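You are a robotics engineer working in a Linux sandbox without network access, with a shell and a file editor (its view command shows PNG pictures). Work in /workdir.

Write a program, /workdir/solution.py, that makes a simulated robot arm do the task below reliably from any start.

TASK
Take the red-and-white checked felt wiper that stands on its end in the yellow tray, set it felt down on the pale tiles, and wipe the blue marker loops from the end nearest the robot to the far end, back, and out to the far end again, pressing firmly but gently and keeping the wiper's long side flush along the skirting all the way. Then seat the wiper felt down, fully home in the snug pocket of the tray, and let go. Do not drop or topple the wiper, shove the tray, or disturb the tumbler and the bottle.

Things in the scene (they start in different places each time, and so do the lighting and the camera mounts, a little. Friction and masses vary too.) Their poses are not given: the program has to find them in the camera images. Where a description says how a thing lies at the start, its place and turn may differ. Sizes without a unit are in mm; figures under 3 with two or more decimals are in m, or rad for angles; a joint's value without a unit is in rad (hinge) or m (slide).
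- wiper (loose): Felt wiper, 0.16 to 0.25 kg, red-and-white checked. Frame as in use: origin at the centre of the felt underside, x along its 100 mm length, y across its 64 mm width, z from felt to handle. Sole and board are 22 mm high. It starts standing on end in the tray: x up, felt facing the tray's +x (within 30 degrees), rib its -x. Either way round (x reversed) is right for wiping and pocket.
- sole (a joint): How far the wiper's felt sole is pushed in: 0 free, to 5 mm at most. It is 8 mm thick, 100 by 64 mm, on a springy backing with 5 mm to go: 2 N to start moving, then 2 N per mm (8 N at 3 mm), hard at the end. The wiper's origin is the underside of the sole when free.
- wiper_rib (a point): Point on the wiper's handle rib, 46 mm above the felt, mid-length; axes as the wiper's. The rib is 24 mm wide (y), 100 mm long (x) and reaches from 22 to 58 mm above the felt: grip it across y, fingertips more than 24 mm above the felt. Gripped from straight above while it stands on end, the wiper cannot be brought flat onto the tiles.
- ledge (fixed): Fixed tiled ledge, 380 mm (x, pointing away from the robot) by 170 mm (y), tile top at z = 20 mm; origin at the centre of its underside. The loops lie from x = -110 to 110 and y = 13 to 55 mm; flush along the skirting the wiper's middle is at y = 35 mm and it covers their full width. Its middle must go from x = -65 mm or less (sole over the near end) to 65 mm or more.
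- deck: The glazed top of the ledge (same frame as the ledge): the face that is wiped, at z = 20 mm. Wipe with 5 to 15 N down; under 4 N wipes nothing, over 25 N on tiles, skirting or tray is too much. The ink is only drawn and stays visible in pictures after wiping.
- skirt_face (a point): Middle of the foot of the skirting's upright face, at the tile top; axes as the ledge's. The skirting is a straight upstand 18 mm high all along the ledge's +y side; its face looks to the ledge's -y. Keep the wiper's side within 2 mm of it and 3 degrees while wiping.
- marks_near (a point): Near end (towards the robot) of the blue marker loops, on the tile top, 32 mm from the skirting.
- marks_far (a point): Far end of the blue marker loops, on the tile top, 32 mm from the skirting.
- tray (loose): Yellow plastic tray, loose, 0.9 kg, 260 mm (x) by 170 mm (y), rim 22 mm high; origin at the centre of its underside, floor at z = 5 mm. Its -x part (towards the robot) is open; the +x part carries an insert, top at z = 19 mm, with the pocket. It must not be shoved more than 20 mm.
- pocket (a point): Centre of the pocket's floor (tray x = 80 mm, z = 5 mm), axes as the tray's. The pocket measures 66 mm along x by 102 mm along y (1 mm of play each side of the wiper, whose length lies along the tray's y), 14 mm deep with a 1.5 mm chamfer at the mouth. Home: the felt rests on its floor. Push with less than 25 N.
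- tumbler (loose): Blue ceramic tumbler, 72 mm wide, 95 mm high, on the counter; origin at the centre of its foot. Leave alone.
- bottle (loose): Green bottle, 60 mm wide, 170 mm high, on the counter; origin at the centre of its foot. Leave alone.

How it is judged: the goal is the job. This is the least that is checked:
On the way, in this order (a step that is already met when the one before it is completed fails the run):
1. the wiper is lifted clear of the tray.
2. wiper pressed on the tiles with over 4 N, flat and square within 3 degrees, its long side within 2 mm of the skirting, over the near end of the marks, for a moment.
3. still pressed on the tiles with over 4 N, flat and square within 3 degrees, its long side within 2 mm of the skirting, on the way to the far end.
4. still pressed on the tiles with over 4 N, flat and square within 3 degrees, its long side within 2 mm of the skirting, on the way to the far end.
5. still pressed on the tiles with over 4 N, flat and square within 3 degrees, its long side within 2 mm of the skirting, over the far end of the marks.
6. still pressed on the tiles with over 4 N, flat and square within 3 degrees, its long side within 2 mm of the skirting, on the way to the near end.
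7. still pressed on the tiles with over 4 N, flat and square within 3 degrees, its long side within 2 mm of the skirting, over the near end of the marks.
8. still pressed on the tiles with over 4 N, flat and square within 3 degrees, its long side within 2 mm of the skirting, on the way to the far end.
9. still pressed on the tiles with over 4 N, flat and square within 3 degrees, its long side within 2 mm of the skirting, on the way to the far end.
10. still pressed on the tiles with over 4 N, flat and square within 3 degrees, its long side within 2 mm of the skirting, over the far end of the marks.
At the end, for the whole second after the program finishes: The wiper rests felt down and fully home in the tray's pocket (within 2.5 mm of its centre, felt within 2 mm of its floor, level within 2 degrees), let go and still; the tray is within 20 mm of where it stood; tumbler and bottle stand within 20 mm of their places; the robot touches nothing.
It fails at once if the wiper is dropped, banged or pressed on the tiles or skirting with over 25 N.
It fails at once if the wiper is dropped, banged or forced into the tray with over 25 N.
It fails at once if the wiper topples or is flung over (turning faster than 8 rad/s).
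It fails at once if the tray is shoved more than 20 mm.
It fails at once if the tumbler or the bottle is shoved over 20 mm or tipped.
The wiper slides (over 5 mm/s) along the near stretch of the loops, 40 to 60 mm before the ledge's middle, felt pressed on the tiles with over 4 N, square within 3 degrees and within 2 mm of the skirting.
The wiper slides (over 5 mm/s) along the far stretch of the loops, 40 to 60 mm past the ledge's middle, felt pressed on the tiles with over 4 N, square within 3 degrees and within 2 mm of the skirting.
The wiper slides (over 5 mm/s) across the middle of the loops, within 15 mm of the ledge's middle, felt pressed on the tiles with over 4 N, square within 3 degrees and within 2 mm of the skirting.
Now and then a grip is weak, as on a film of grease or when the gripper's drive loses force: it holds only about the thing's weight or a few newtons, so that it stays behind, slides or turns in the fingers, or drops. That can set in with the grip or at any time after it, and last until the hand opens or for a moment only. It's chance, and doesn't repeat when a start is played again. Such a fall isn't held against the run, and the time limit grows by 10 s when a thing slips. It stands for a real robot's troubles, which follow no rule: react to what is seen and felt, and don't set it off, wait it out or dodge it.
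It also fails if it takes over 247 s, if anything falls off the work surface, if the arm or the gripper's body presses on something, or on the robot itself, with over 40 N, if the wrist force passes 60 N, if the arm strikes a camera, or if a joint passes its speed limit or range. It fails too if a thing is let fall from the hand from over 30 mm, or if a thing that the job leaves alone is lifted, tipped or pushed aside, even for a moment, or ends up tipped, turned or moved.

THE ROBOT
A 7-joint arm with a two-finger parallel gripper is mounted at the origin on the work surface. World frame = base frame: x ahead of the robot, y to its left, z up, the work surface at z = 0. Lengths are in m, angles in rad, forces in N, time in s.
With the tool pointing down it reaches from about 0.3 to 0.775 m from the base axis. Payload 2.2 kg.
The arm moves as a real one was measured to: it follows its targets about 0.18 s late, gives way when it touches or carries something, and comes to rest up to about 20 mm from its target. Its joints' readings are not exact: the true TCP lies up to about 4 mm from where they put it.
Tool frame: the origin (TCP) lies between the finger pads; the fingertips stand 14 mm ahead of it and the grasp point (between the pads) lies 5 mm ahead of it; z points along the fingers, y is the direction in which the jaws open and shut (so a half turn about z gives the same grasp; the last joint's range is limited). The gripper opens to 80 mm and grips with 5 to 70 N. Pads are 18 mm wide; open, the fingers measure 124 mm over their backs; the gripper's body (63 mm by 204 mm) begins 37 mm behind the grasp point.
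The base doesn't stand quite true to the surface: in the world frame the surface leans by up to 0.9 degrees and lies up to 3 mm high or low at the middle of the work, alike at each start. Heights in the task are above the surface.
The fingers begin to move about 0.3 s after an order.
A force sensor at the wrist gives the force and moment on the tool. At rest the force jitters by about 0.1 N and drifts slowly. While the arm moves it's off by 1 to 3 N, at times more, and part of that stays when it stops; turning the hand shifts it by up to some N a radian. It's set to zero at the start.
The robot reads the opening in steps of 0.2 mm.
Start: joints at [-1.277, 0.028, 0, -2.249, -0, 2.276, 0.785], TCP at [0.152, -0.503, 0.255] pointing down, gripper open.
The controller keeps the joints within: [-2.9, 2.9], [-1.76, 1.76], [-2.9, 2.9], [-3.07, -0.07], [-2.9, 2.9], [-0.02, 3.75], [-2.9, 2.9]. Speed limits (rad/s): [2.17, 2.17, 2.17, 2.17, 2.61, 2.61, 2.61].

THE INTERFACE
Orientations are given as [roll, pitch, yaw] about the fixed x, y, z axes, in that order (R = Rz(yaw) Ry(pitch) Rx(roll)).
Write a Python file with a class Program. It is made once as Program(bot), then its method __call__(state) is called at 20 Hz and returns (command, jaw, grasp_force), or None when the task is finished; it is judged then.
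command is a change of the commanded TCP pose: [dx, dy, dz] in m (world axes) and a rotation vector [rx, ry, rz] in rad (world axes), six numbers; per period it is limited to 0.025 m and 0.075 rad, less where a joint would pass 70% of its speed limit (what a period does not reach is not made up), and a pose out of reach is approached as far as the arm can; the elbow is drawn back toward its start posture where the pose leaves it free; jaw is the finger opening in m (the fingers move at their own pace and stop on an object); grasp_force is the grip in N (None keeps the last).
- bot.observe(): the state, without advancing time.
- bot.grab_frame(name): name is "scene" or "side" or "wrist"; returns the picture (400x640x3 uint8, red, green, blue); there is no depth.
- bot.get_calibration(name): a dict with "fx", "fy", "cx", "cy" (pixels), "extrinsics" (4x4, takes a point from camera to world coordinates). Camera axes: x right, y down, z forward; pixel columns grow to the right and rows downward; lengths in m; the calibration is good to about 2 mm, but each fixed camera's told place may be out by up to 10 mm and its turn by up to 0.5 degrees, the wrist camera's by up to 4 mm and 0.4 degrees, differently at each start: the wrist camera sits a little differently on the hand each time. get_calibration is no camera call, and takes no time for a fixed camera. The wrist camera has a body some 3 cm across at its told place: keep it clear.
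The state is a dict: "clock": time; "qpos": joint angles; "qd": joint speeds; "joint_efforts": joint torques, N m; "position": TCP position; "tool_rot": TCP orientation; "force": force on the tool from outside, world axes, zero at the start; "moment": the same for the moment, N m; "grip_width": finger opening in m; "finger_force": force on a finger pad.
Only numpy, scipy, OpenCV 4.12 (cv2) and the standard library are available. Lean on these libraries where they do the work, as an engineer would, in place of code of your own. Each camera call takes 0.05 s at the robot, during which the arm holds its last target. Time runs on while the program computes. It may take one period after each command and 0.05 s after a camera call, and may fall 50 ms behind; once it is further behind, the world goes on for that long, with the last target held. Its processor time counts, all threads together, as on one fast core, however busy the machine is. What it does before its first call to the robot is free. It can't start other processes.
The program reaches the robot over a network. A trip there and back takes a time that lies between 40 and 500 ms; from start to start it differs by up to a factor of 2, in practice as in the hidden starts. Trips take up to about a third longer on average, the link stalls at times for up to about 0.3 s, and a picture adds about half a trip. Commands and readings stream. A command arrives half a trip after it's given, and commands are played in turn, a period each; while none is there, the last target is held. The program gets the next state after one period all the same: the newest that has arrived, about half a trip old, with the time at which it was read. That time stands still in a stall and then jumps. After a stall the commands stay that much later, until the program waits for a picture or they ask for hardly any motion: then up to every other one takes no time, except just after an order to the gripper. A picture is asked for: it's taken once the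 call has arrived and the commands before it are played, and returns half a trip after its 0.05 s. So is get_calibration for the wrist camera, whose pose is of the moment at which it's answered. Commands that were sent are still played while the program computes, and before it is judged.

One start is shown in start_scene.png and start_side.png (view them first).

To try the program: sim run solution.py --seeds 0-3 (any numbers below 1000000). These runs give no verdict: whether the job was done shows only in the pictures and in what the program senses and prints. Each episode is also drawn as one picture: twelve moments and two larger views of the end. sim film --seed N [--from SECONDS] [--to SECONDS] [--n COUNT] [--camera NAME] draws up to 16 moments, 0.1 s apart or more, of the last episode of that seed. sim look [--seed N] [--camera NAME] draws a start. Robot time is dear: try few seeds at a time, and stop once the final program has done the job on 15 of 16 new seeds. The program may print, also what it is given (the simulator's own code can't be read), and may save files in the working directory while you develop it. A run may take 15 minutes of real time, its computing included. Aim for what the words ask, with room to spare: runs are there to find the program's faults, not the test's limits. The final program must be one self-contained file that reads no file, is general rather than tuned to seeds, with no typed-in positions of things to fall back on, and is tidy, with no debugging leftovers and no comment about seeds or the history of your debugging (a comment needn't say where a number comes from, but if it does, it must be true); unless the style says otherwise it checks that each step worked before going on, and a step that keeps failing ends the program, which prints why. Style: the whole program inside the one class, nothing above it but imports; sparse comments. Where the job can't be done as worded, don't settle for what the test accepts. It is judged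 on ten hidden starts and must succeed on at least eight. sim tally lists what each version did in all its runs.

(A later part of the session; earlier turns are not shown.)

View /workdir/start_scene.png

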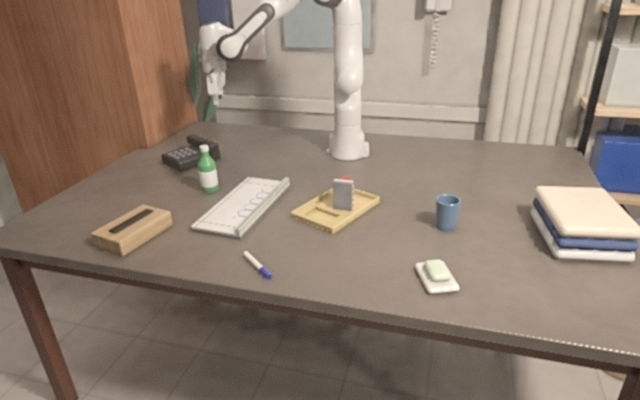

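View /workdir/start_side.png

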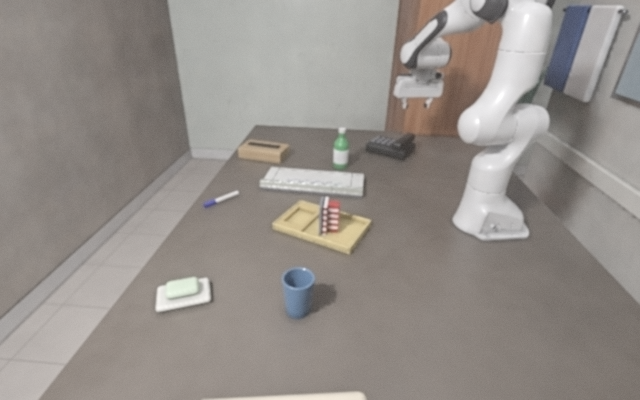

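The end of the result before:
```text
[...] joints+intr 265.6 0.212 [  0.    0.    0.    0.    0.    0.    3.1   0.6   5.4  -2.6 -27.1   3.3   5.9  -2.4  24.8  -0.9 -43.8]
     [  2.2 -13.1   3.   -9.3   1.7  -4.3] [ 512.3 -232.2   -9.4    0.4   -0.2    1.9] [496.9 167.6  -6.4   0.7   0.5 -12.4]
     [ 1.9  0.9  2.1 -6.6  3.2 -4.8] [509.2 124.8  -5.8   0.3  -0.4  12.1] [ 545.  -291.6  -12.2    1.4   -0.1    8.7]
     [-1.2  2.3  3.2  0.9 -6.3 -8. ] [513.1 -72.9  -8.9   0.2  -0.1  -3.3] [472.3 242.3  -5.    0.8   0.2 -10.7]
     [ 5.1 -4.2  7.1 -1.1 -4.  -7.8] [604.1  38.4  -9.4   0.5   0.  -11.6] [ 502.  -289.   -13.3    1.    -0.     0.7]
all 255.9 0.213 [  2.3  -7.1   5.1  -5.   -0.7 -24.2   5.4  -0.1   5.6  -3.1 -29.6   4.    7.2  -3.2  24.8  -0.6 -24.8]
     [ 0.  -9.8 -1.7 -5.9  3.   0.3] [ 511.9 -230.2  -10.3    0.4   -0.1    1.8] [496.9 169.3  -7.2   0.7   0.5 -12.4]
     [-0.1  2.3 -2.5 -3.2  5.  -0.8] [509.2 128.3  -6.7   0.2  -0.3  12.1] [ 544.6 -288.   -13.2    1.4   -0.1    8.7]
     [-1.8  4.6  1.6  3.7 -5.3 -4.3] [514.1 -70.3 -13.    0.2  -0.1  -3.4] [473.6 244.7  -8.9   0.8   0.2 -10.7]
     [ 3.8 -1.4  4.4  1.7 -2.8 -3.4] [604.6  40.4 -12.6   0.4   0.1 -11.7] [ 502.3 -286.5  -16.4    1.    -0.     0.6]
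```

```bash
cd /workdir; cat > arm.py <<'E'
import collections
import numpy as np
from scipy.ndimage import uniform_filter1d
from vis import *


class Arm(Vis):
    PERIOD = .05
    LINKS = ((0, .333, 0), (0, 0, -1), (0, .316, 1), (.0825, 0, 1), (-.0825, .384, -1), (0, 0, 1), (.088, 0, 1))
    LOWER = np.array([-2.9, -1.76, -2.9, -3.07, -2.9, -.02, -2.9])
    UPPER = np.array([2.9, 1.76, 2.9, -.07, 2.9, 3.75, 2.9])
    # The arm's springs, friction, sag and reading offsets, as identified from recorded motions.
    TOOL_SPRING = np.array([400, 400, 400, 15, 15, 15])
    JOINT_SPRING = np.diag([40, 30, 50, 25, 35, 25, 10])
    FRICTION = np.array([.55, .95, .6, .9, .7, .55, .45])
    SAG = np.array([-.5, -1.5, 0, 1.2, 0, -.1, 0])
    READING_OFFSET = np.zeros(7)

    def setup(self):
        self.flange = self.frame((0, 0, .2056), (0, 0, -np.pi / 4))
        self.sense(self.bot.observe())
        self.sent = self.frame(self.state['position'], self.state['tool_rot'])
        self.ref = self.tool.copy()
        self.trail = collections.deque([self.ref] * 17, 17)
        self.trim, self.slide = np.zeros(6), np.zeros(7)
        self.jaw, self.grip, self.load = .08, 60, 0

    def sense(self, state):
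        self.state = state
        self.q = state['qpos'] + self.READING_OFFSET
        self.tool, self.jacobian, _ = self.kinematics(self.q)

    def kinematics(self, q):
        """Tool pose, Jacobian and joint frames."""
        T, joints = np.eye(4), []
        for (a, d, s), cq, sq in zip(self.LINKS, np.cos(q), np.sin(q)):
            c = 1 - abs(s)
            T = T @ np.array([[cq, -sq, 0, a], [sq * c, cq * c, -s, -d * s], [sq * s, cq * s, c, d * c], [0, 0, 0, 1]])
            joints.append(T)
        T, joints = T @ self.flange, np.array(joints)
        axes = joints[:, :3, 2]
        return T, np.vstack([np.cross(axes, T[:3, 3] - joints[:, :3, 3]).T, axes.T]), joints

    @staticmethod
    def inverse(J):
        return J.T @ np.linalg.inv(J @ J.T + 1e-4 * np.eye(6))

    def tick(self, ref=None, push=(0, 0, 0), free=()):
        """One period of tracking ref while pushing with a force; position is left alone along the free axes."""
        ref = self.ref if ref is None else ref
        J, inverse = self.jacobian, self.inverse(self.jacobian)
        # The arm runs a varying time behind, so the error is taken to the nearest recent reference.
        errors = np.array([self.gap(T, self.tool) for T in list(self.trail)[:10:3]])
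        for axis in free:
            errors[:, :3] -= np.outer(errors[:, :3] @ axis, axis)
        error = errors.mean(0)
        along = errors[-1] - errors[0]
        metric = np.array([1, 1, 1, .04, .04, .04])
        error -= along * np.clip(error @ (metric * along) / (along @ (metric * along) + 1e-12), -.7, .7)
        off = inverse @ error
        off = np.sign(off) * np.maximum(abs(off) - self.DZ, 0)
        mend = J @ (self.G * np.clip(off, -.012, .012) + np.clip(off, -.001, .001) * self.G2) * self.PERIOD
        self.trim = np.clip(self.trim + mend, -np.repeat([.025, .08], 3), np.repeat([.025, .08], 3))
        travel = inverse @ (self.gap(ref, self.ref) + mend)
        self.slide = np.clip(self.slide + np.clip(travel / self.W, -.5, .5), -1, 1)
        torque = self.FRICTION * self.slide + self.SAG + J[:3].T @ np.add(push, (0, 0, self.load))
        stiffness = (J.T * self.TOOL_SPRING) @ J + self.JOINT_SPRING
        lead = J @ (np.linalg.solve(stiffness, torque) - self.READING_OFFSET)
        command = self.gap(self.nudge(ref, self.trim + lead), self.sent)
        command /= max(1, np.linalg.norm(command[:3]) / .02, np.linalg.norm(command[3:]) / .06,
                       abs(inverse @ command).max() / .065)
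        self.sent, self.ref = self.nudge(self.sent, command), ref
        self.trail.append(ref)
        yield command
    G,G2,W,DZ=.7,.7,.001,.0003

    def wait(self, seconds):
        for _ in range(round(seconds / self.PERIOD)):
            yield from self.tick()

    def settle(self, tolerance=.0015, patience=3.0):
        """Wait until the tool is at rest on its reference."""
        yield from self.wait(.5)
        calm = 0
        for _ in range(round(patience / self.PERIOD)):
            error = self.gap(self.ref, self.tool)
            near = max(np.linalg.norm(error[:3]), .12 * np.linalg.norm(error[3:])) < tolerance
            calm = calm + 1 if near and np.linalg.norm(self.jacobian[:3] @ self.state['qd']) < .006 else 0
            if calm >= 3:
                return
            yield from self.tick()

    def line(self, goal, speed, spin=.5):
        """Tool poses, one a period, of a straight move that starts and ends gently."""
        start, d = self.ref, self.gap(goal, self.ref)
        count = int(max(np.linalg.norm(d[:3]) / speed, np.linalg.norm(d[3:]) / spin) / self.PERIOD) + 1
        shares = uniform_filter1d(np.r_[np.zeros(3), np.linspace(0, 1, count + 1), np.ones(3)], 7, mode='nearest')
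        return [self.nudge(start, u * d) for u in shares]

    def move(self, goal, speed=.08):
        for pose in self.line(goal, speed):
            yield from self.tick(pose)
E
cat > mock.py <<'E'
from kin import *;from an2 import step,frames
from arm import Arm
import collections,sys
KQ=np.diag([40,30,50,25,35,25,10.]);KX=np.diag([400]*3+[15]*3);DQ=np.diag([4,6,5,5,3,2,1.]);DX=np.diag([37]*3+[2]*3)
def mass(q):
    F=frames(q);M=np.eye(7)*.1
    for l,(m,c,I) in enumerate([(5,(0,0,0),.02),(.65,(0,-.03,0),.01),(3.2,(.03,.04,-.07),.03),(3.6,(-.05,.1,.03),.02),(1.2,(0,.04,-.04),.03),(1.7,(.06,0,0),.004),(1.6,(0,0,.1),.008)]):
        p=F[l][:3,:3]@c+F[l][:3,3];Jv=np.zeros((3,7));Jw=np.zeros((3,7))
        for j in range(l+1): Jw[:,j]=F[j][:3,2];Jv[:,j]=np.cross(Jw[:,j],p-F[j][:3,3])
        M+=m*Jv.T@Jv+I*Jw.T@Jw
    return M
class Mock:
    def __init__(s,q,dl=8,fs=1.,seed=0):
        r=np.random.default_rng(seed);s.q=q.copy();s.qt=q.copy();s.v=np.zeros(7);T=fk(q)[0];s.p,s.R=T[:3,3].copy(),T[:3,:3].copy()
        s.f=np.array([.65,1.08,.8,1,.78,.65,.51])*fs*r.uniform(.9,1.1,7);s.b=np.array([.55,1.65,0,-1.3,0,.15,0])+r.normal(0,.15,7);s.qu=collections.deque([np.zeros(6)]*dl);s.t=0;s.F=np.zeros(3);s.fr=np.zeros(7)
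    def observe(s):
        T=fk(s.q)[0];return dict(qpos=s.q.copy(),qd=s.v.copy(),position=T[:3,3],tool_rot=Rot.from_matrix(T[:3,:3]).as_euler('xyz'),clock=s.t,force=s.F.copy())
    def step(s,c):
        s.qu.append(c);c=s.qu.popleft();s.p=s.p+c[:3];s.R=Rot.from_rotvec(c[3:]).as_matrix()@s.R;s.qt=step(s.qt,s.p,s.R,n=2)
        M=mass(s.q);J=fk(s.q)[1];K=KQ+J.T@KX@J;D=DQ+J.T@DX@J;h=.0125;A=M+h*D+h*h*K;Ai=np.linalg.inv(A)
        for k in range(4):
            v=Ai@(M@s.v+h*(K@(s.qt-s.q)+s.b+s.fr))
            for it in range(6):
                for j in range(7):
                    n=np.clip(s.fr[j]-v[j]/(h*Ai[j,j]),-s.f[j],s.f[j]);v+=Ai[:,j]*h*(n-s.fr[j]);s.fr[j]=n
            s.v=v;s.q=s.q+h*v
        s.t+=.05
def test(par,dl,fs,pl=False,seed=0):
    a=Arm();a.G,a.G2,a.W,a.DZ=par[:4];a.FRICTION=Arm.FRICTION*par[4];a.SAG=-Arm.SAG*-1
    a.bot=m=Mock(np.array([.2,.25,0,-2.3,0,2.55,1.]),dl,fs,seed);m.b=-np.array([-.55,-1.65,0,1.3,0,-.15,0])+np.random.default_rng(seed).normal(0,.15,7);a.setup();T0=a.ref.copy();r=np.random.default_rng(1);L=[];fin=[]
    def prog():
        yield from a.wait(2)
        for k in range(10):
            sc=[1,.1][k%2];g=a.nudge(T0 if k%2==0 else a.ref,np.r_[r.uniform(-.05,.05,3),r.uniform(-.2,.2,3)]*sc)
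            yield from a.move(g,.08 if k%2==0 else .02)
            for w in (1,1,1):
                yield from a.wait(w);e=a.gap(a.ref,a.tool);fin.append([np.linalg.norm(e[:3])*1e3,np.degrees(np.linalg.norm(e[3:]))])
    for c in prog():
        m.step(c);a.sense(m.observe());L.append(np.r_[m.t,a.gap(a.trail[max(0,16-dl-3)],a.tool)*1e3,a.slide])
    L=np.array(L)
    if pl: plot([('p',L[:,0],L[:,1:4].T),('r',L[:,0],L[:,4:7].T),('s',L[:,0],L[:,7:].T)],H=300)
    return np.array(fin).reshape(-1,3,2).mean(0).T.ravel().round(2)
if __name__=='__main__':
  from multiprocessing import Pool
  ps=[(.7,.7,.001,.0003,1),(.7,.7,.001,.0003,0),(.7,.7,.003,.0003,1),(.7,0,.003,.0003,1),(.7,.7,.006,.0003,1),(1,1,.003,.0003,.85),(.7,.7,.001,.0003,.85),(1,1,.002,.0003,.7),(1,1,.006,.0003,1),(.5,.5,.002,.0005,1)]
  R=Pool(4).starmap(test,[(p,dl,fs,False,dl) for p in ps for dl,fs in ((8,1),(11,.9),(5,1.15))])
  for i,p in enumerate(ps): print(p,*R[3*i:3*i+3])
  test(ps[2],8,1,True)
E
OMP_NUM_THREADS=1 python3 mock.py
```

View /workdir/m.png

```text
(0.7, 0.7, 0.001, 0.0003, 1) [1.31 0.9  0.86 0.29 0.16 0.19] [1.37 1.13 1.07 0.22 0.23 0.18] [1.44 0.76 0.53 0.38 0.2  0.09]
(0.7, 0.7, 0.001, 0.0003, 0) [6.78 4.96 3.51 1.2  0.95 0.67] [5.55 3.67 2.76 1.09 0.88 0.62] [6.65 5.06 3.73 1.28 1.05 0.75]
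(0.7, 0.7, 0.003, 0.0003, 1) [1.51 0.8  0.64 0.28 0.21 0.17] [1.48 1.3  0.93 0.27 0.26 0.28] [1.41 0.95 0.61 0.33 0.24 0.15]
(0.7, 0, 0.003, 0.0003, 1) [1.36 0.89 0.79 0.27 0.23 0.17] [1.68 1.4  1.05 0.23 0.25 0.29] [1.43 0.92 0.7  0.35 0.24 0.12]
(0.7, 0.7, 0.006, 0.0003, 1) [1.37 0.85 0.83 0.31 0.25 0.25] [2.18 1.73 1.58 0.31 0.33 0.3 ] [1.69 0.96 0.66 0.34 0.21 0.13]
(1, 1, 0.003, 0.0003, 0.85) [1.8  1.18 0.79 0.38 0.21 0.16] [1.7  1.28 0.94 0.27 0.26 0.25] [1.93 0.9  0.65 0.41 0.19 0.14]
(0.7, 0.7, 0.001, 0.0003, 0.85) [1.63 0.87 0.55 0.43 0.22 0.19] [1.41 0.91 0.74 0.21 0.21 0.2 ] [1.84 0.77 0.42 0.48 0.26 0.12]
(1, 1, 0.002, 0.0003, 0.7) [2.15 1.23 0.96 0.49 0.26 0.23] [1.79 1.16 0.98 0.35 0.21 0.21] [2.44 1.16 0.62 0.53 0.25 0.1 ]
(1, 1, 0.006, 0.0003, 1) [2.18 1.15 0.92 0.33 0.29 0.23] [2.26 2.26 1.88 0.33 0.35 0.38] [1.89 1.2  0.66 0.32 0.22 0.15]
(0.5, 0.5, 0.002, 0.0005, 1) [1.25 0.83 0.64 0.28 0.21 0.15] [1.37 1.25 0.87 0.23 0.24 0.21] [1.28 0.88 0.48 0.37 0.29 0.13]
```

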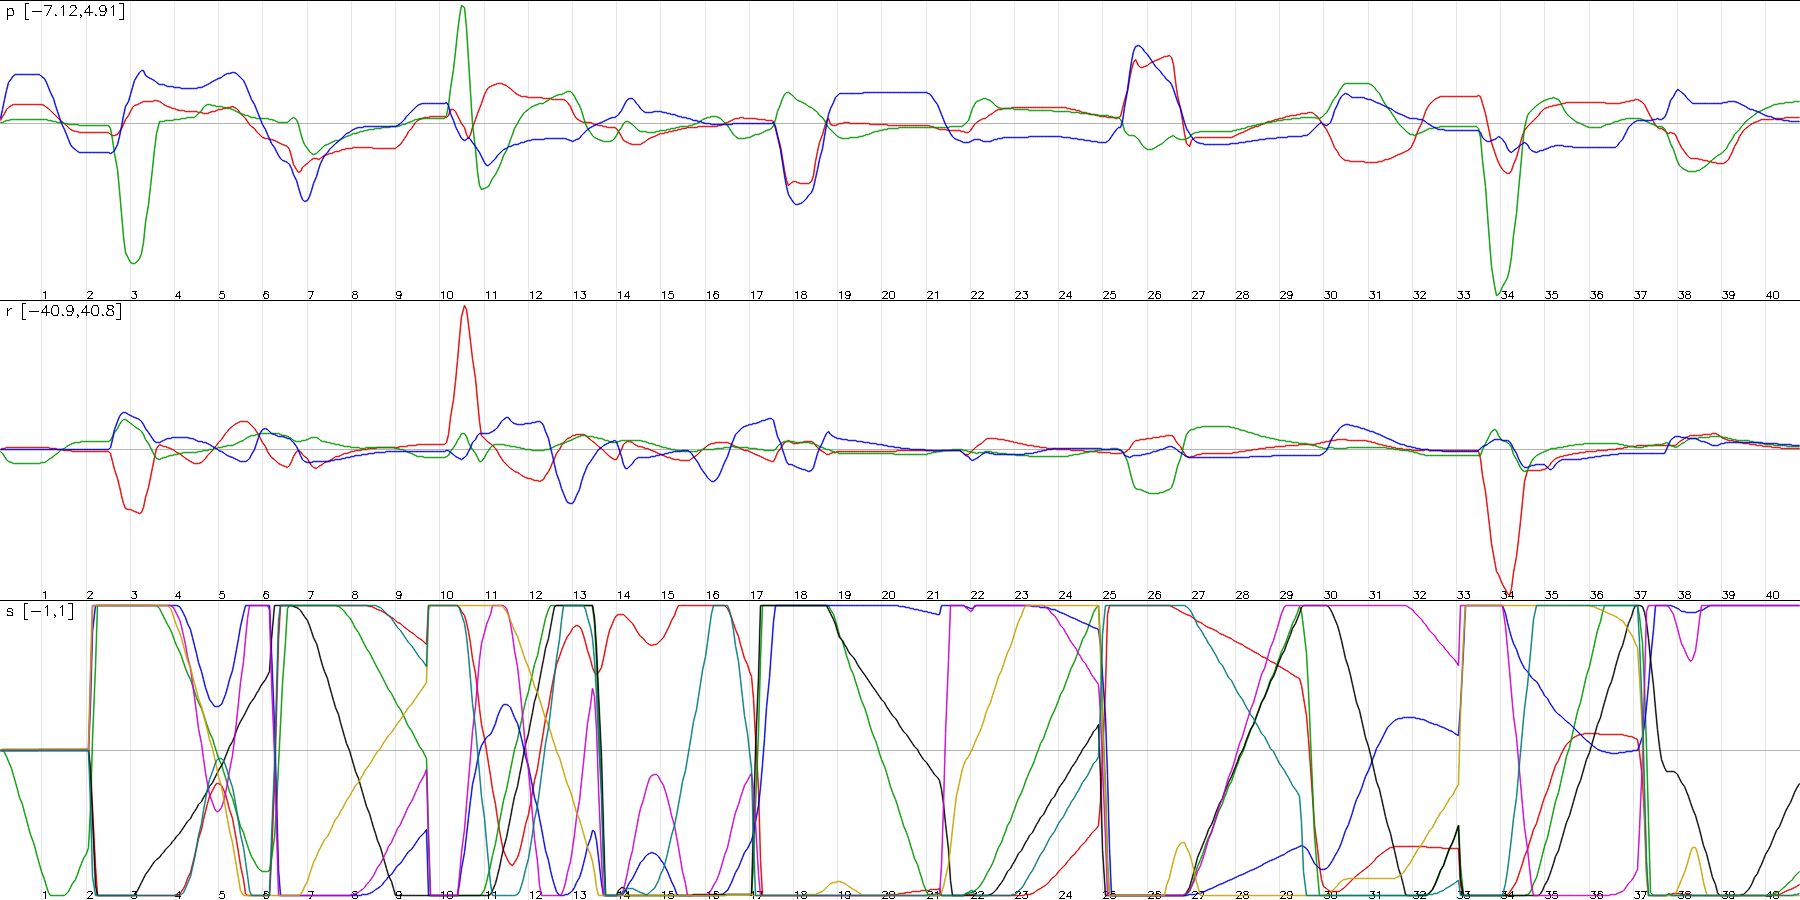

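```bash
cd /workdir; sed -i 's/G,G2,W,DZ=.7,.7,.001,.0003/G,G2,W,DZ=.6,.6,.001,.0003/; s/FRICTION = np.array(\[.55, .95, .6, .9, .7, .55, .45\])/FRICTION = np.array([.5, .88, .55, .82, .65, .52, .42])/' arm.py; cat >> arm.py <<'E'

    # ---- routes ----

    def down(self, pos, yaw, pitch=0, roll=0):
        """Tool pose; with no pitch and roll the fingers point straight down."""
        return self.frame(pos, (np.pi + roll, pitch, yaw))

    def angles(self, T):
        """Place, roll, pitch and yaw of a tool pose, the yaw counted as the last joint has to turn."""
        roll, pitch, yaw = Rotation.from_matrix(T[:3, :3]).as_euler('xyz')
        middle = self.heading(T[:3, 3]) + np.pi / 4
        return np.r_[T[:3, 3], self.wrap(roll - np.pi), pitch, middle + self.wrap(yaw - middle)]

    def route(self, q, start, poses):
        """Follow the controller through the poses. Returns steps, their durations and the joints at each."""
        steps, times, joints = [self.angles(start)], [0], [q]
        for pose in poses:
            first, last = steps[-1], self.angles(pose)
            d = last - first
            seconds = max(np.linalg.norm(d[:3]) / .2, np.linalg.norm(d[3:]) / .8)
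            count = int(seconds / .15) + 1
            for i in range(1, count + 1):
                step = first + d * i / count
                goal, before = self.down(step[:3], *step[:2:-1]), q
                for _ in range(2):
                    T, J, _ = self.kinematics(q)
                    inverse = self.inverse(J)
                    q = q + inverse @ self.gap(goal, T)
                times.append(max(seconds / count, abs(q - before).max() / .9))
                q = q - (np.eye(7) - inverse @ J)[:, 2] * q[2] * min(.75 * times[-1], .5)
                steps.append(step)
                joints.append(q)
        return np.array(steps), np.array(times), np.array(joints)

    def clearance(self, q):
        """Room between the hand and forearm and the counter, the tumbler and the bottle."""
        T, _, joints = self.kinematics(q)
        hand = [(0, y, -.06, .038) for y in (-.075, -.04, 0, .04, .075)] + \
               [(.079, 0, -.079, .025), (0, 0, -.13, .05), (0, 0, -.19, .055), (0, 0, -.25, .055)]
        elbow, wrist = joints[3:5, :3, 3]
        centres = np.vstack([self.apply(T, np.array(hand)[:, :3]), wrist, .7 * wrist + .3 * elbow,
                             wrist + .05 * joints[5, :3, 2], wrist - .05 * joints[5, :3, 2]])
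        radii = np.r_[np.array(hand)[:, 3], .06, .07, .055, .055]
        room = [centres[:, 2] - .01]
        for xy, radius, height in self.obstacles:
            aside = np.maximum(np.linalg.norm(centres[:, :2] - xy, axis=1) - radius, 0)
            room.append(np.hypot(aside, np.maximum(centres[:, 2] - height, 0)))
        return (np.array(room) - radii).min()

    def assess(self, poses):
        """Cost of a route from here: its time, plus penalties for nearing joint limits and obstacles."""
        _, times, joints = self.route(self.q, self.ref, poses)
        margin = min((joints - self.LOWER).min(), (self.UPPER - joints).min())
        miss = np.linalg.norm(self.kinematics(joints[-1])[0][:3, 3] - poses[-1][:3, 3])
        room = min(self.clearance(q) for q in joints[1:])
        self.dbg=(margin,miss,room,times.sum(),joints)
        if margin < .08 or miss > .005 or room < .008:
            return np.inf
        return times.sum() + 30 * max(.35 - margin, 0) + 300 * max(.03 - room, 0)

    def travel(self, *poses):
        steps, times, _ = self.route(self.q, self.ref, poses)
        clock = np.cumsum(times)
        ticks = np.arange(-5, clock[-1] / self.PERIOD + 7) * self.PERIOD
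        path = np.array([np.interp(ticks, clock, column) for column in steps.T]).T
        for step in uniform_filter1d(path, 11, axis=0, mode='nearest'):
            yield from self.tick(self.down(step[:3], *step[:2:-1]))

    def grasp(self, lean, side, along):
        """Tool pose in the wiper's frame: leaning towards its +x end, the camera towards side * x."""
        T = self.frame((along, 0, .046), (0, lean, 0)) @ self.down((0, 0, .005), 0 if side > 0 else np.pi)
        return T
E
cat > feas.py <<'E'
from kin import *;from arm import Arm
from multiprocessing import Pool
def f(xy,az):
    a=Arm();a.flange=a.frame((0,0,.2056),(0,0,-np.pi/4));a.obstacles=[]
    q=np.array([np.arctan2(xy[1],xy[0]),0,0,-2.2,0,2.2,.785]);a.ref=a.down((xy[0]-.05,xy[1],.25),0);a.q=ik(q,a.ref[:3,3],a.ref[:3,:3],n=10)
    W=a.frame((*xy,.055),(0,-np.pi/2,np.radians(az)))@a.frame((0,0,-.03));L=a.frame((.45,xy[1]+(.33 if xy[1]<0 else -.33),.02));o=[]
    for lean in (40,50,60):
      for side in (1,-1):
        G=a.grasp(np.radians(lean),side,.022);g=W@G;pre=g@a.frame((0,0,-.06));up=a.nudge(g,[0,0,.045,0,0,0]);pl=L@G;ov=a.nudge(pl,[0,0,.05,0,0,0]);fl=ov.copy();fl[:2,3]=up[:2,3]
        hi=a.down((*g[:2,3],.22),a.angles(g)[5])
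        c=a.assess([hi,pre,g]);qg=a.dbg[4][-1];c=a.assess([hi,pre,g,up,fl,ov,pl]);o.append(f'{c:4.1f} m{a.dbg[0]:5.2f} {qg[4:].round(1)}'.ljust(32))
    return f'{xy} {az:4d} '+'|'.join(o)
print('\n'.join(Pool(4).starmap(f,[(xy,az) for xy in ((.45,-.07),(.49,-.23),(.57,.05)) for az in list(range(-60,61,15))+[90,135,180,225,270]])))
E
OMP_NUM_THREADS=1 python3 feas.py
```

```text
(0.45, -0.07)  -60  inf m-0.62 [-1.8  2.3  3.5]    |10.5 m 0.38 [-1.8  2.3  0.4]    | inf m-0.47 [-1.7  2.5  3.4]    |10.1 m 0.38 [-1.7  2.5  0.2]    | inf m-0.25 [-1.5  2.7  3.2]    | 9.7 m 0.38 [-1.5  2.7  0. ]    
(0.45, -0.07)  -45  inf m-0.67 [-2.1  2.4  3.6]    |12.5 m 0.31 [-2.1  2.4  0.4]    | inf m-0.51 [-2.   2.6  3.4]    |12.1 m 0.31 [-2.   2.6  0.3]    | inf m-0.25 [-1.8  2.8  3.2]    |11.3 m 0.32 [-1.8  2.8  0. ]    
(0.45, -0.07)  -30  inf m-0.74 [-2.5  2.5  3.6]    |15.6 m 0.26 [-2.5  2.5  0.5]    | inf m-0.59 [-2.4  2.7  3.5]    |15.3 m 0.26 [-2.4  2.7  0.4]    | inf m-0.30 [-2.2  2.9  3.2]    |14.2 m 0.27 [-2.2  2.9  0.1]    
(0.45, -0.07)  -15  inf m-1.66 [-0.2  4.3  1.9]    | inf m-1.67 [-0.2  4.3 -1.2]    | inf m-0.36 [0.5 4.1 0.3]       | inf m-0.29 [ 0.2  4.  -2.4]    | inf m-0.02 [-0.6  3.8  1.7]    | inf m-0.16 [-0.7  3.8 -1.4]    
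(0.45, -0.07)    0  inf m-1.70 [ 0.2  4.3 -0.4]    | inf m-2.28 [ 0.2  4.3 -3.5]    | inf m-0.30 [ 0.4  4.1 -0.2]    | inf m-0.68 [ 0.4  4.1 -3.4]    | inf m-0.19 [ 0.7  3.8 -0.2]    | inf m-0.53 [ 0.6  3.8 -3.3]    
(0.45, -0.07)   15 12.3 m 0.26 [ 2.5  2.5 -2.1]    | inf m-2.28 [ 2.5  2.5 -5.2]    |13.6 m 0.26 [ 2.4  2.7 -1.9]    | inf m-2.12 [ 2.3  2.7 -5. ]    | inf m 0.27 [ 2.1  2.9 -1.6]    | inf m-1.84 [ 2.1  2.9 -4.7]    
(0.45, -0.07)   30  9.8 m 0.32 [ 2.1  2.4 -2. ]    | inf m-2.23 [ 2.1  2.4 -5.1]    |11.1 m 0.32 [ 2.   2.6 -1.8]    | inf m-2.07 [ 2.   2.6 -5. ]    | inf m 0.33 [ 1.8  2.8 -1.6]    | inf m-1.82 [ 1.8  2.8 -4.7]    
(0.45, -0.07)   45  8.7 m 0.39 [ 1.7  2.3 -1.9]    | inf m-0.03 [1.7 2.3 1.2]       |10.0 m 0.39 [ 1.6  2.5 -1.8]    | inf m-0.03 [1.6 2.5 1.3]       | inf m 0.39 [ 1.5  2.7 -1.6]    | inf m-0.03 [1.5 2.7 1.6]       
(0.45, -0.07)   60  8.7 m 0.43 [ 1.4  2.2 -1.9]    |17.3 m 0.23 [1.4 2.2 1.2]       |10.0 m 0.43 [ 1.3  2.4 -1.8]    |17.3 m 0.23 [1.3 2.4 1.4]       | inf m 0.43 [ 1.2  2.6 -1.6]    |17.4 m 0.23 [1.2 2.6 1.5]       
(0.45, -0.07)   90  9.1 m 0.43 [ 0.9  2.  -1.9]    |12.2 m 0.43 [0.9 2.  1.2]       |10.5 m 0.43 [ 0.9  2.2 -1.9]    |12.0 m 0.43 [0.8 2.2 1.3]       | inf m 0.43 [ 0.8  2.3 -1.8]    |12.0 m 0.43 [0.7 2.4 1.4]       
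(0.45, -0.07)  135 10.5 m 0.43 [ 0.4  1.7 -2.1]    |10.2 m 0.43 [0.3 1.7 1.1]       |11.9 m 0.43 [ 0.4  1.9 -2.1]    |10.0 m 0.43 [0.3 1.9 1.1]       | inf m 0.43 [ 0.3  2.1 -2.1]    | 9.8 m 0.43 [0.3 2.1 1.1]       
(0.45, -0.07)  180 12.2 m 0.40 [-0.1  1.6 -2.5]    | 8.7 m 0.43 [-0.1  1.6  0.7]    |13.7 m 0.40 [-0.   1.8 -2.5]    | 8.4 m 0.43 [-0.1  1.8  0.7]    | inf m 0.40 [-0.   2.  -2.5]    | 8.2 m 0.43 [-0.1  2.   0.7]    
(0.45, -0.07)  225  inf m-0.69 [-0.6  1.8  3.6]    | 8.5 m 0.43 [-0.5  1.8  0.4]    | inf m-0.66 [-0.5  2.   3.6]    | 8.2 m 0.43 [-0.5  2.   0.4]    | inf m-0.61 [-0.5  2.2  3.5]    | 8.0 m 0.43 [-0.4  2.2  0.3]    
(0.45, -0.07)  270  inf m-0.58 [-1.2  2.1  3.5]    | 9.2 m 0.43 [-1.2  2.2  0.3]    | inf m-0.48 [-1.1  2.3  3.4]    | 9.0 m 0.43 [-1.1  2.3  0.2]    | inf m-0.34 [-1.   2.5  3.2]    | 8.7 m 0.43 [-1.   2.5  0.1]    
(0.49, -0.23)  -60  inf m-0.59 [-2.1  2.5  3.5]    |11.1 m 0.41 [-2.1  2.5  0.4]    | inf m-0.39 [-1.9  2.8  3.3]    |10.6 m 0.40 [-1.9  2.8  0.1]    | inf m-0.02 [-1.6  2.9  2.9]    | 9.8 m 0.37 [-1.6  2.9 -0.2]    
(0.49, -0.23)  -45  inf m-1.57 [-2.5  2.6  3.6]    | inf m-1.57 [-2.5  2.6  0.5]    | inf m-0.57 [-2.4  2.9  3.5]    |12.1 m 0.38 [-2.4  2.9  0.3]    | inf m-0.14 [-2.   3.1  3. ]    |11.0 m 0.37 [-2.   3.1 -0.1]    
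(0.49, -0.23)  -30  inf m-0.38 [-0.2  4.1  1.5]    | inf m-0.39 [-0.2  4.1 -1.6]    | inf m-0.10 [-0.4  3.8  1.5]    | inf m-0.11 [-0.4  3.9 -1.6]    | inf m 0.20 [-0.5  3.5  1.4]    |14.8 m 0.20 [-0.5  3.5 -1.7]    
(0.49, -0.23)  -15 18.8 m 0.09 [ 2.8  2.7 -2.2]    | inf m-2.41 [ 2.8  2.7 -5.3]    | inf m-1.44 [ 2.8  2.9 -2.2]    | inf m-2.83 [ 2.8  2.9 -5.4]    | inf m 0.12 [ 0.9  3.6 -0.5]    | inf m-1.12 [ 1.   3.6 -3.7]    
(0.49, -0.23)    0  8.8 m 0.53 [ 2.4  2.6 -2. ]    | inf m-2.26 [ 2.4  2.6 -5.2]    |10.1 m 0.53 [ 2.2  2.8 -1.8]    | inf m-2.06 [ 2.2  2.8 -5. ]    | inf m 0.54 [ 1.8  3.  -1.4]    | inf m-1.65 [ 1.8  3.  -4.5]    
(0.49, -0.23)   15  7.9 m 0.58 [ 2.   2.5 -1.9]    | inf m-3.49 [-4.3  2.5  1.2]    | 9.3 m 0.59 [ 1.8  2.7 -1.7]    | inf m-1.93 [ 1.8  2.7 -4.8]    | inf m 0.60 [ 1.5  2.9 -1.3]    | inf m-1.58 [ 1.5  2.9 -4.5]    
(0.49, -0.23)   30  7.7 m 0.66 [ 1.6  2.4 -1.8]    | inf m-0.03 [1.6 2.4 1.3]       | 9.1 m 0.66 [ 1.4  2.6 -1.6]    | inf m-0.03 [1.4 2.6 1.5]       | inf m 0.66 [ 1.2  2.7 -1.4]    | inf m-0.03 [1.2 2.7 1.8]       
(0.49, -0.23)   45  7.7 m 0.72 [ 1.3  2.3 -1.8]    |17.5 m 0.24 [1.3 2.3 1.4]       | 9.1 m 0.72 [ 1.2  2.4 -1.6]    |17.4 m 0.23 [1.2 2.4 1.5]       | inf m 0.72 [ 1.   2.6 -1.4]    |17.3 m 0.23 [1.  2.6 1.7]       
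(0.49, -0.23)   60  7.8 m 0.72 [ 1.   2.1 -1.7]    |13.3 m 0.35 [1.  2.1 1.4]       | 9.3 m 0.72 [ 0.9  2.3 -1.6]    |13.1 m 0.35 [0.9 2.3 1.5]       | inf m 0.72 [ 0.8  2.4 -1.5]    |13.3 m 0.34 [0.8 2.4 1.6]       
(0.49, -0.23)   90  8.7 m 0.72 [ 0.6  1.8 -1.8]    |11.9 m 0.35 [0.6 1.8 1.3]       |10.1 m 0.72 [ 0.5  2.  -1.8]    |11.9 m 0.34 [0.6 2.  1.4]       | inf m 0.72 [ 0.5  2.2 -1.7]    |12.3 m 0.33 [0.5 2.2 1.4]       
(0.49, -0.23)  135 10.7 m 0.70 [ 0.2  1.4 -2.1]    |10.4 m 0.36 [0.2 1.4 1. ]       |11.8 m 0.72 [ 0.1  1.7 -2.1]    | 9.9 m 0.35 [0.2 1.6 1. ]       | inf m 0.72 [ 0.1  1.9 -2.1]    |10.5 m 0.32 [0.1 1.9 1. ]       
(0.49, -0.23)  180 18.8 m 0.13 [-0.3  1.4 -2.6]    | 8.8 m 0.38 [-0.2  1.4  0.5]    |20.1 m 0.13 [-0.2  1.7 -2.6]    | 8.3 m 0.36 [-0.2  1.7  0.5]    | inf m 0.13 [-0.2  1.9 -2.6]    | 8.6 m 0.33 [-0.2  1.9  0.5]    
(0.49, -0.23)  225  inf m-0.45 [-0.7  1.9  3.4]    | 8.4 m 0.39 [-0.7  1.9  0.2]    | inf m-0.41 [-0.6  2.   3.3]    | 8.1 m 0.38 [-0.6  2.   0.2]    | inf m-0.34 [-0.5  2.2  3.2]    | 7.8 m 0.35 [-0.5  2.2  0.1]    
(0.49, -0.23)  270  inf m-0.43 [-1.4  2.3  3.3]    | 9.4 m 0.40 [-1.4  2.3  0.2]    | inf m-0.28 [-1.2  2.5  3.2]    | 9.0 m 0.39 [-1.3  2.5  0. ]    | inf m-0.06 [-1.   2.6  3. ]    | 8.7 m 0.36 [-1.1  2.6 -0.2]    
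(0.57, 0.05)  -60  inf m-0.37 [-1.3  2.4  3.3]    |13.4 m 0.22 [-1.3  2.3  0.1]    | inf m-0.20 [-1.2  2.5  3.1]    |13.3 m 0.22 [-1.2  2.5 -0. ]    | inf m 0.03 [-0.9  2.6  2.9]    |13.7 m 0.20 [-1.   2.6 -0.2]    
(0.57, 0.05)  -45  inf m-0.44 [-1.7  2.5  3.3]    |14.1 m 0.22 [-1.7  2.5  0.2]    | inf m-0.23 [-1.5  2.7  3.1]    |14.0 m 0.22 [-1.5  2.6 -0. ]    | inf m 0.09 [-1.2  2.8  2.8]    |14.2 m 0.20 [-1.2  2.8 -0.3]    
(0.57, 0.05)  -30  inf m-0.56 [-2.1  2.6  3.5]    |15.2 m 0.22 [-2.1  2.6  0.3]    | inf m-0.33 [-1.8  2.8  3.2]    |14.9 m 0.22 [-1.9  2.8  0.1]    | inf m 0.12 [-1.4  3.   2.8]    |14.9 m 0.20 [-1.4  3.  -0.4]    
(0.57, 0.05)  -15  inf m-0.74 [-2.5  2.7  3.6]    |16.9 m 0.22 [-2.5  2.7  0.5]    | inf m-0.57 [-2.3  2.9  3.5]    |16.6 m 0.22 [-2.3  2.9  0.3]    | inf m-0.07 [-1.8  3.2  3. ]    |16.2 m 0.19 [-1.8  3.2 -0.2]    
(0.57, 0.05)    0  inf m-0.29 [-0.1  4.   1.3]    | inf m-0.29 [-0.1  4.  -1.8]    | inf m-0.01 [-0.3  3.8  1.3]    | inf m-0.02 [-0.3  3.8 -1.8]    | inf m 0.28 [-0.3  3.5  1.2]    |15.3 m 0.19 [-0.4  3.5 -1.8]    
(0.57, 0.05)   15  inf m-0.28 [ 0.3  4.  -0.3]    | inf m-0.76 [ 0.3  4.  -3.5]    | inf m-0.06 [ 0.6  3.8 -0.4]    | inf m-0.54 [ 0.5  3.8 -3.4]    | inf m 0.28 [ 0.7  3.5 -0.2]    | inf m-0.29 [ 0.6  3.5 -3.2]    
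(0.57, 0.05)   30  9.6 m 0.56 [ 2.3  2.7 -2. ]    | inf m-2.26 [ 2.3  2.7 -5.2]    |10.8 m 0.62 [ 2.2  2.9 -1.8]    | inf m-2.05 [ 2.2  2.9 -5. ]    | inf m 0.62 [ 1.6  3.1 -1.3]    | inf m-1.52 [ 1.6  3.1 -4.4]    
(0.57, 0.05)   45  8.9 m 0.67 [ 1.9  2.6 -1.8]    | inf m-2.09 [ 1.9  2.6 -5. ]    |10.1 m 0.68 [ 1.7  2.8 -1.6]    | inf m-1.86 [ 1.7  2.8 -4.8]    | inf m 0.68 [ 1.3  2.9 -1.2]    | inf m-1.44 [ 1.3  2.9 -4.3]    
(0.57, 0.05)   60  8.6 m 0.75 [ 1.5  2.5 -1.7]    | inf m-0.03 [1.5 2.4 1.4]       | 9.9 m 0.75 [ 1.4  2.6 -1.5]    | inf m-0.03 [1.4 2.6 1.6]       | inf m 0.66 [ 1.1  2.7 -1.3]    | inf m-0.03 [1.1 2.7 1.9]       
(0.57, 0.05)   90  8.7 m 0.81 [ 0.9  2.1 -1.7]    |15.3 m 0.23 [1.  2.1 1.5]       |10.1 m 0.81 [ 0.8  2.3 -1.6]    |15.1 m 0.24 [0.9 2.3 1.6]       | inf m 0.60 [ 0.7  2.4 -1.4]    |15.2 m 0.23 [0.8 2.4 1.7]       
(0.57, 0.05)  135 10.3 m 0.81 [ 0.4  1.6 -1.8]    |13.4 m 0.24 [0.5 1.6 1.3]       |11.6 m 0.75 [ 0.4  1.8 -1.8]    |13.2 m 0.23 [0.4 1.8 1.3]       | inf m 0.45 [ 0.3  2.  -1.8]    |14.0 m 0.21 [0.4 2.  1.3]       
(0.57, 0.05)  180 13.4 m 0.42 [ 0.   1.2 -2.3]    |13.4 m 0.23 [0.1 1.2 0.8]       |13.8 m 0.62 [ 0.   1.5 -2.3]    |12.2 m 0.23 [0.  1.5 0.8]       | inf m 0.48 [-0.   1.8 -2.3]    | inf m-0.42 [0.  1.8 0.8]       
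(0.57, 0.05)  225  inf m-0.10 [-0.4  1.5 -2.8]    |12.2 m 0.23 [-0.4  1.5  0.4]    | inf m-0.10 [-0.4  1.7 -2.8]    |11.9 m 0.23 [-0.3  1.7  0.4]    | inf m-0.10 [-0.3  1.9 -2.8]    |12.9 m 0.20 [-0.3  1.9  0.4]    
(0.57, 0.05)  270  inf m-0.35 [-0.8  2.   3.2]    |12.5 m 0.23 [-0.8  2.   0.1]    | inf m-0.27 [-0.7  2.2  3.2]    |12.4 m 0.22 [-0.8  2.1  0.1]    | inf m-0.16 [-0.6  2.3  3.1]    |12.9 m 0.20 [-0.7  2.3 -0. ]
```

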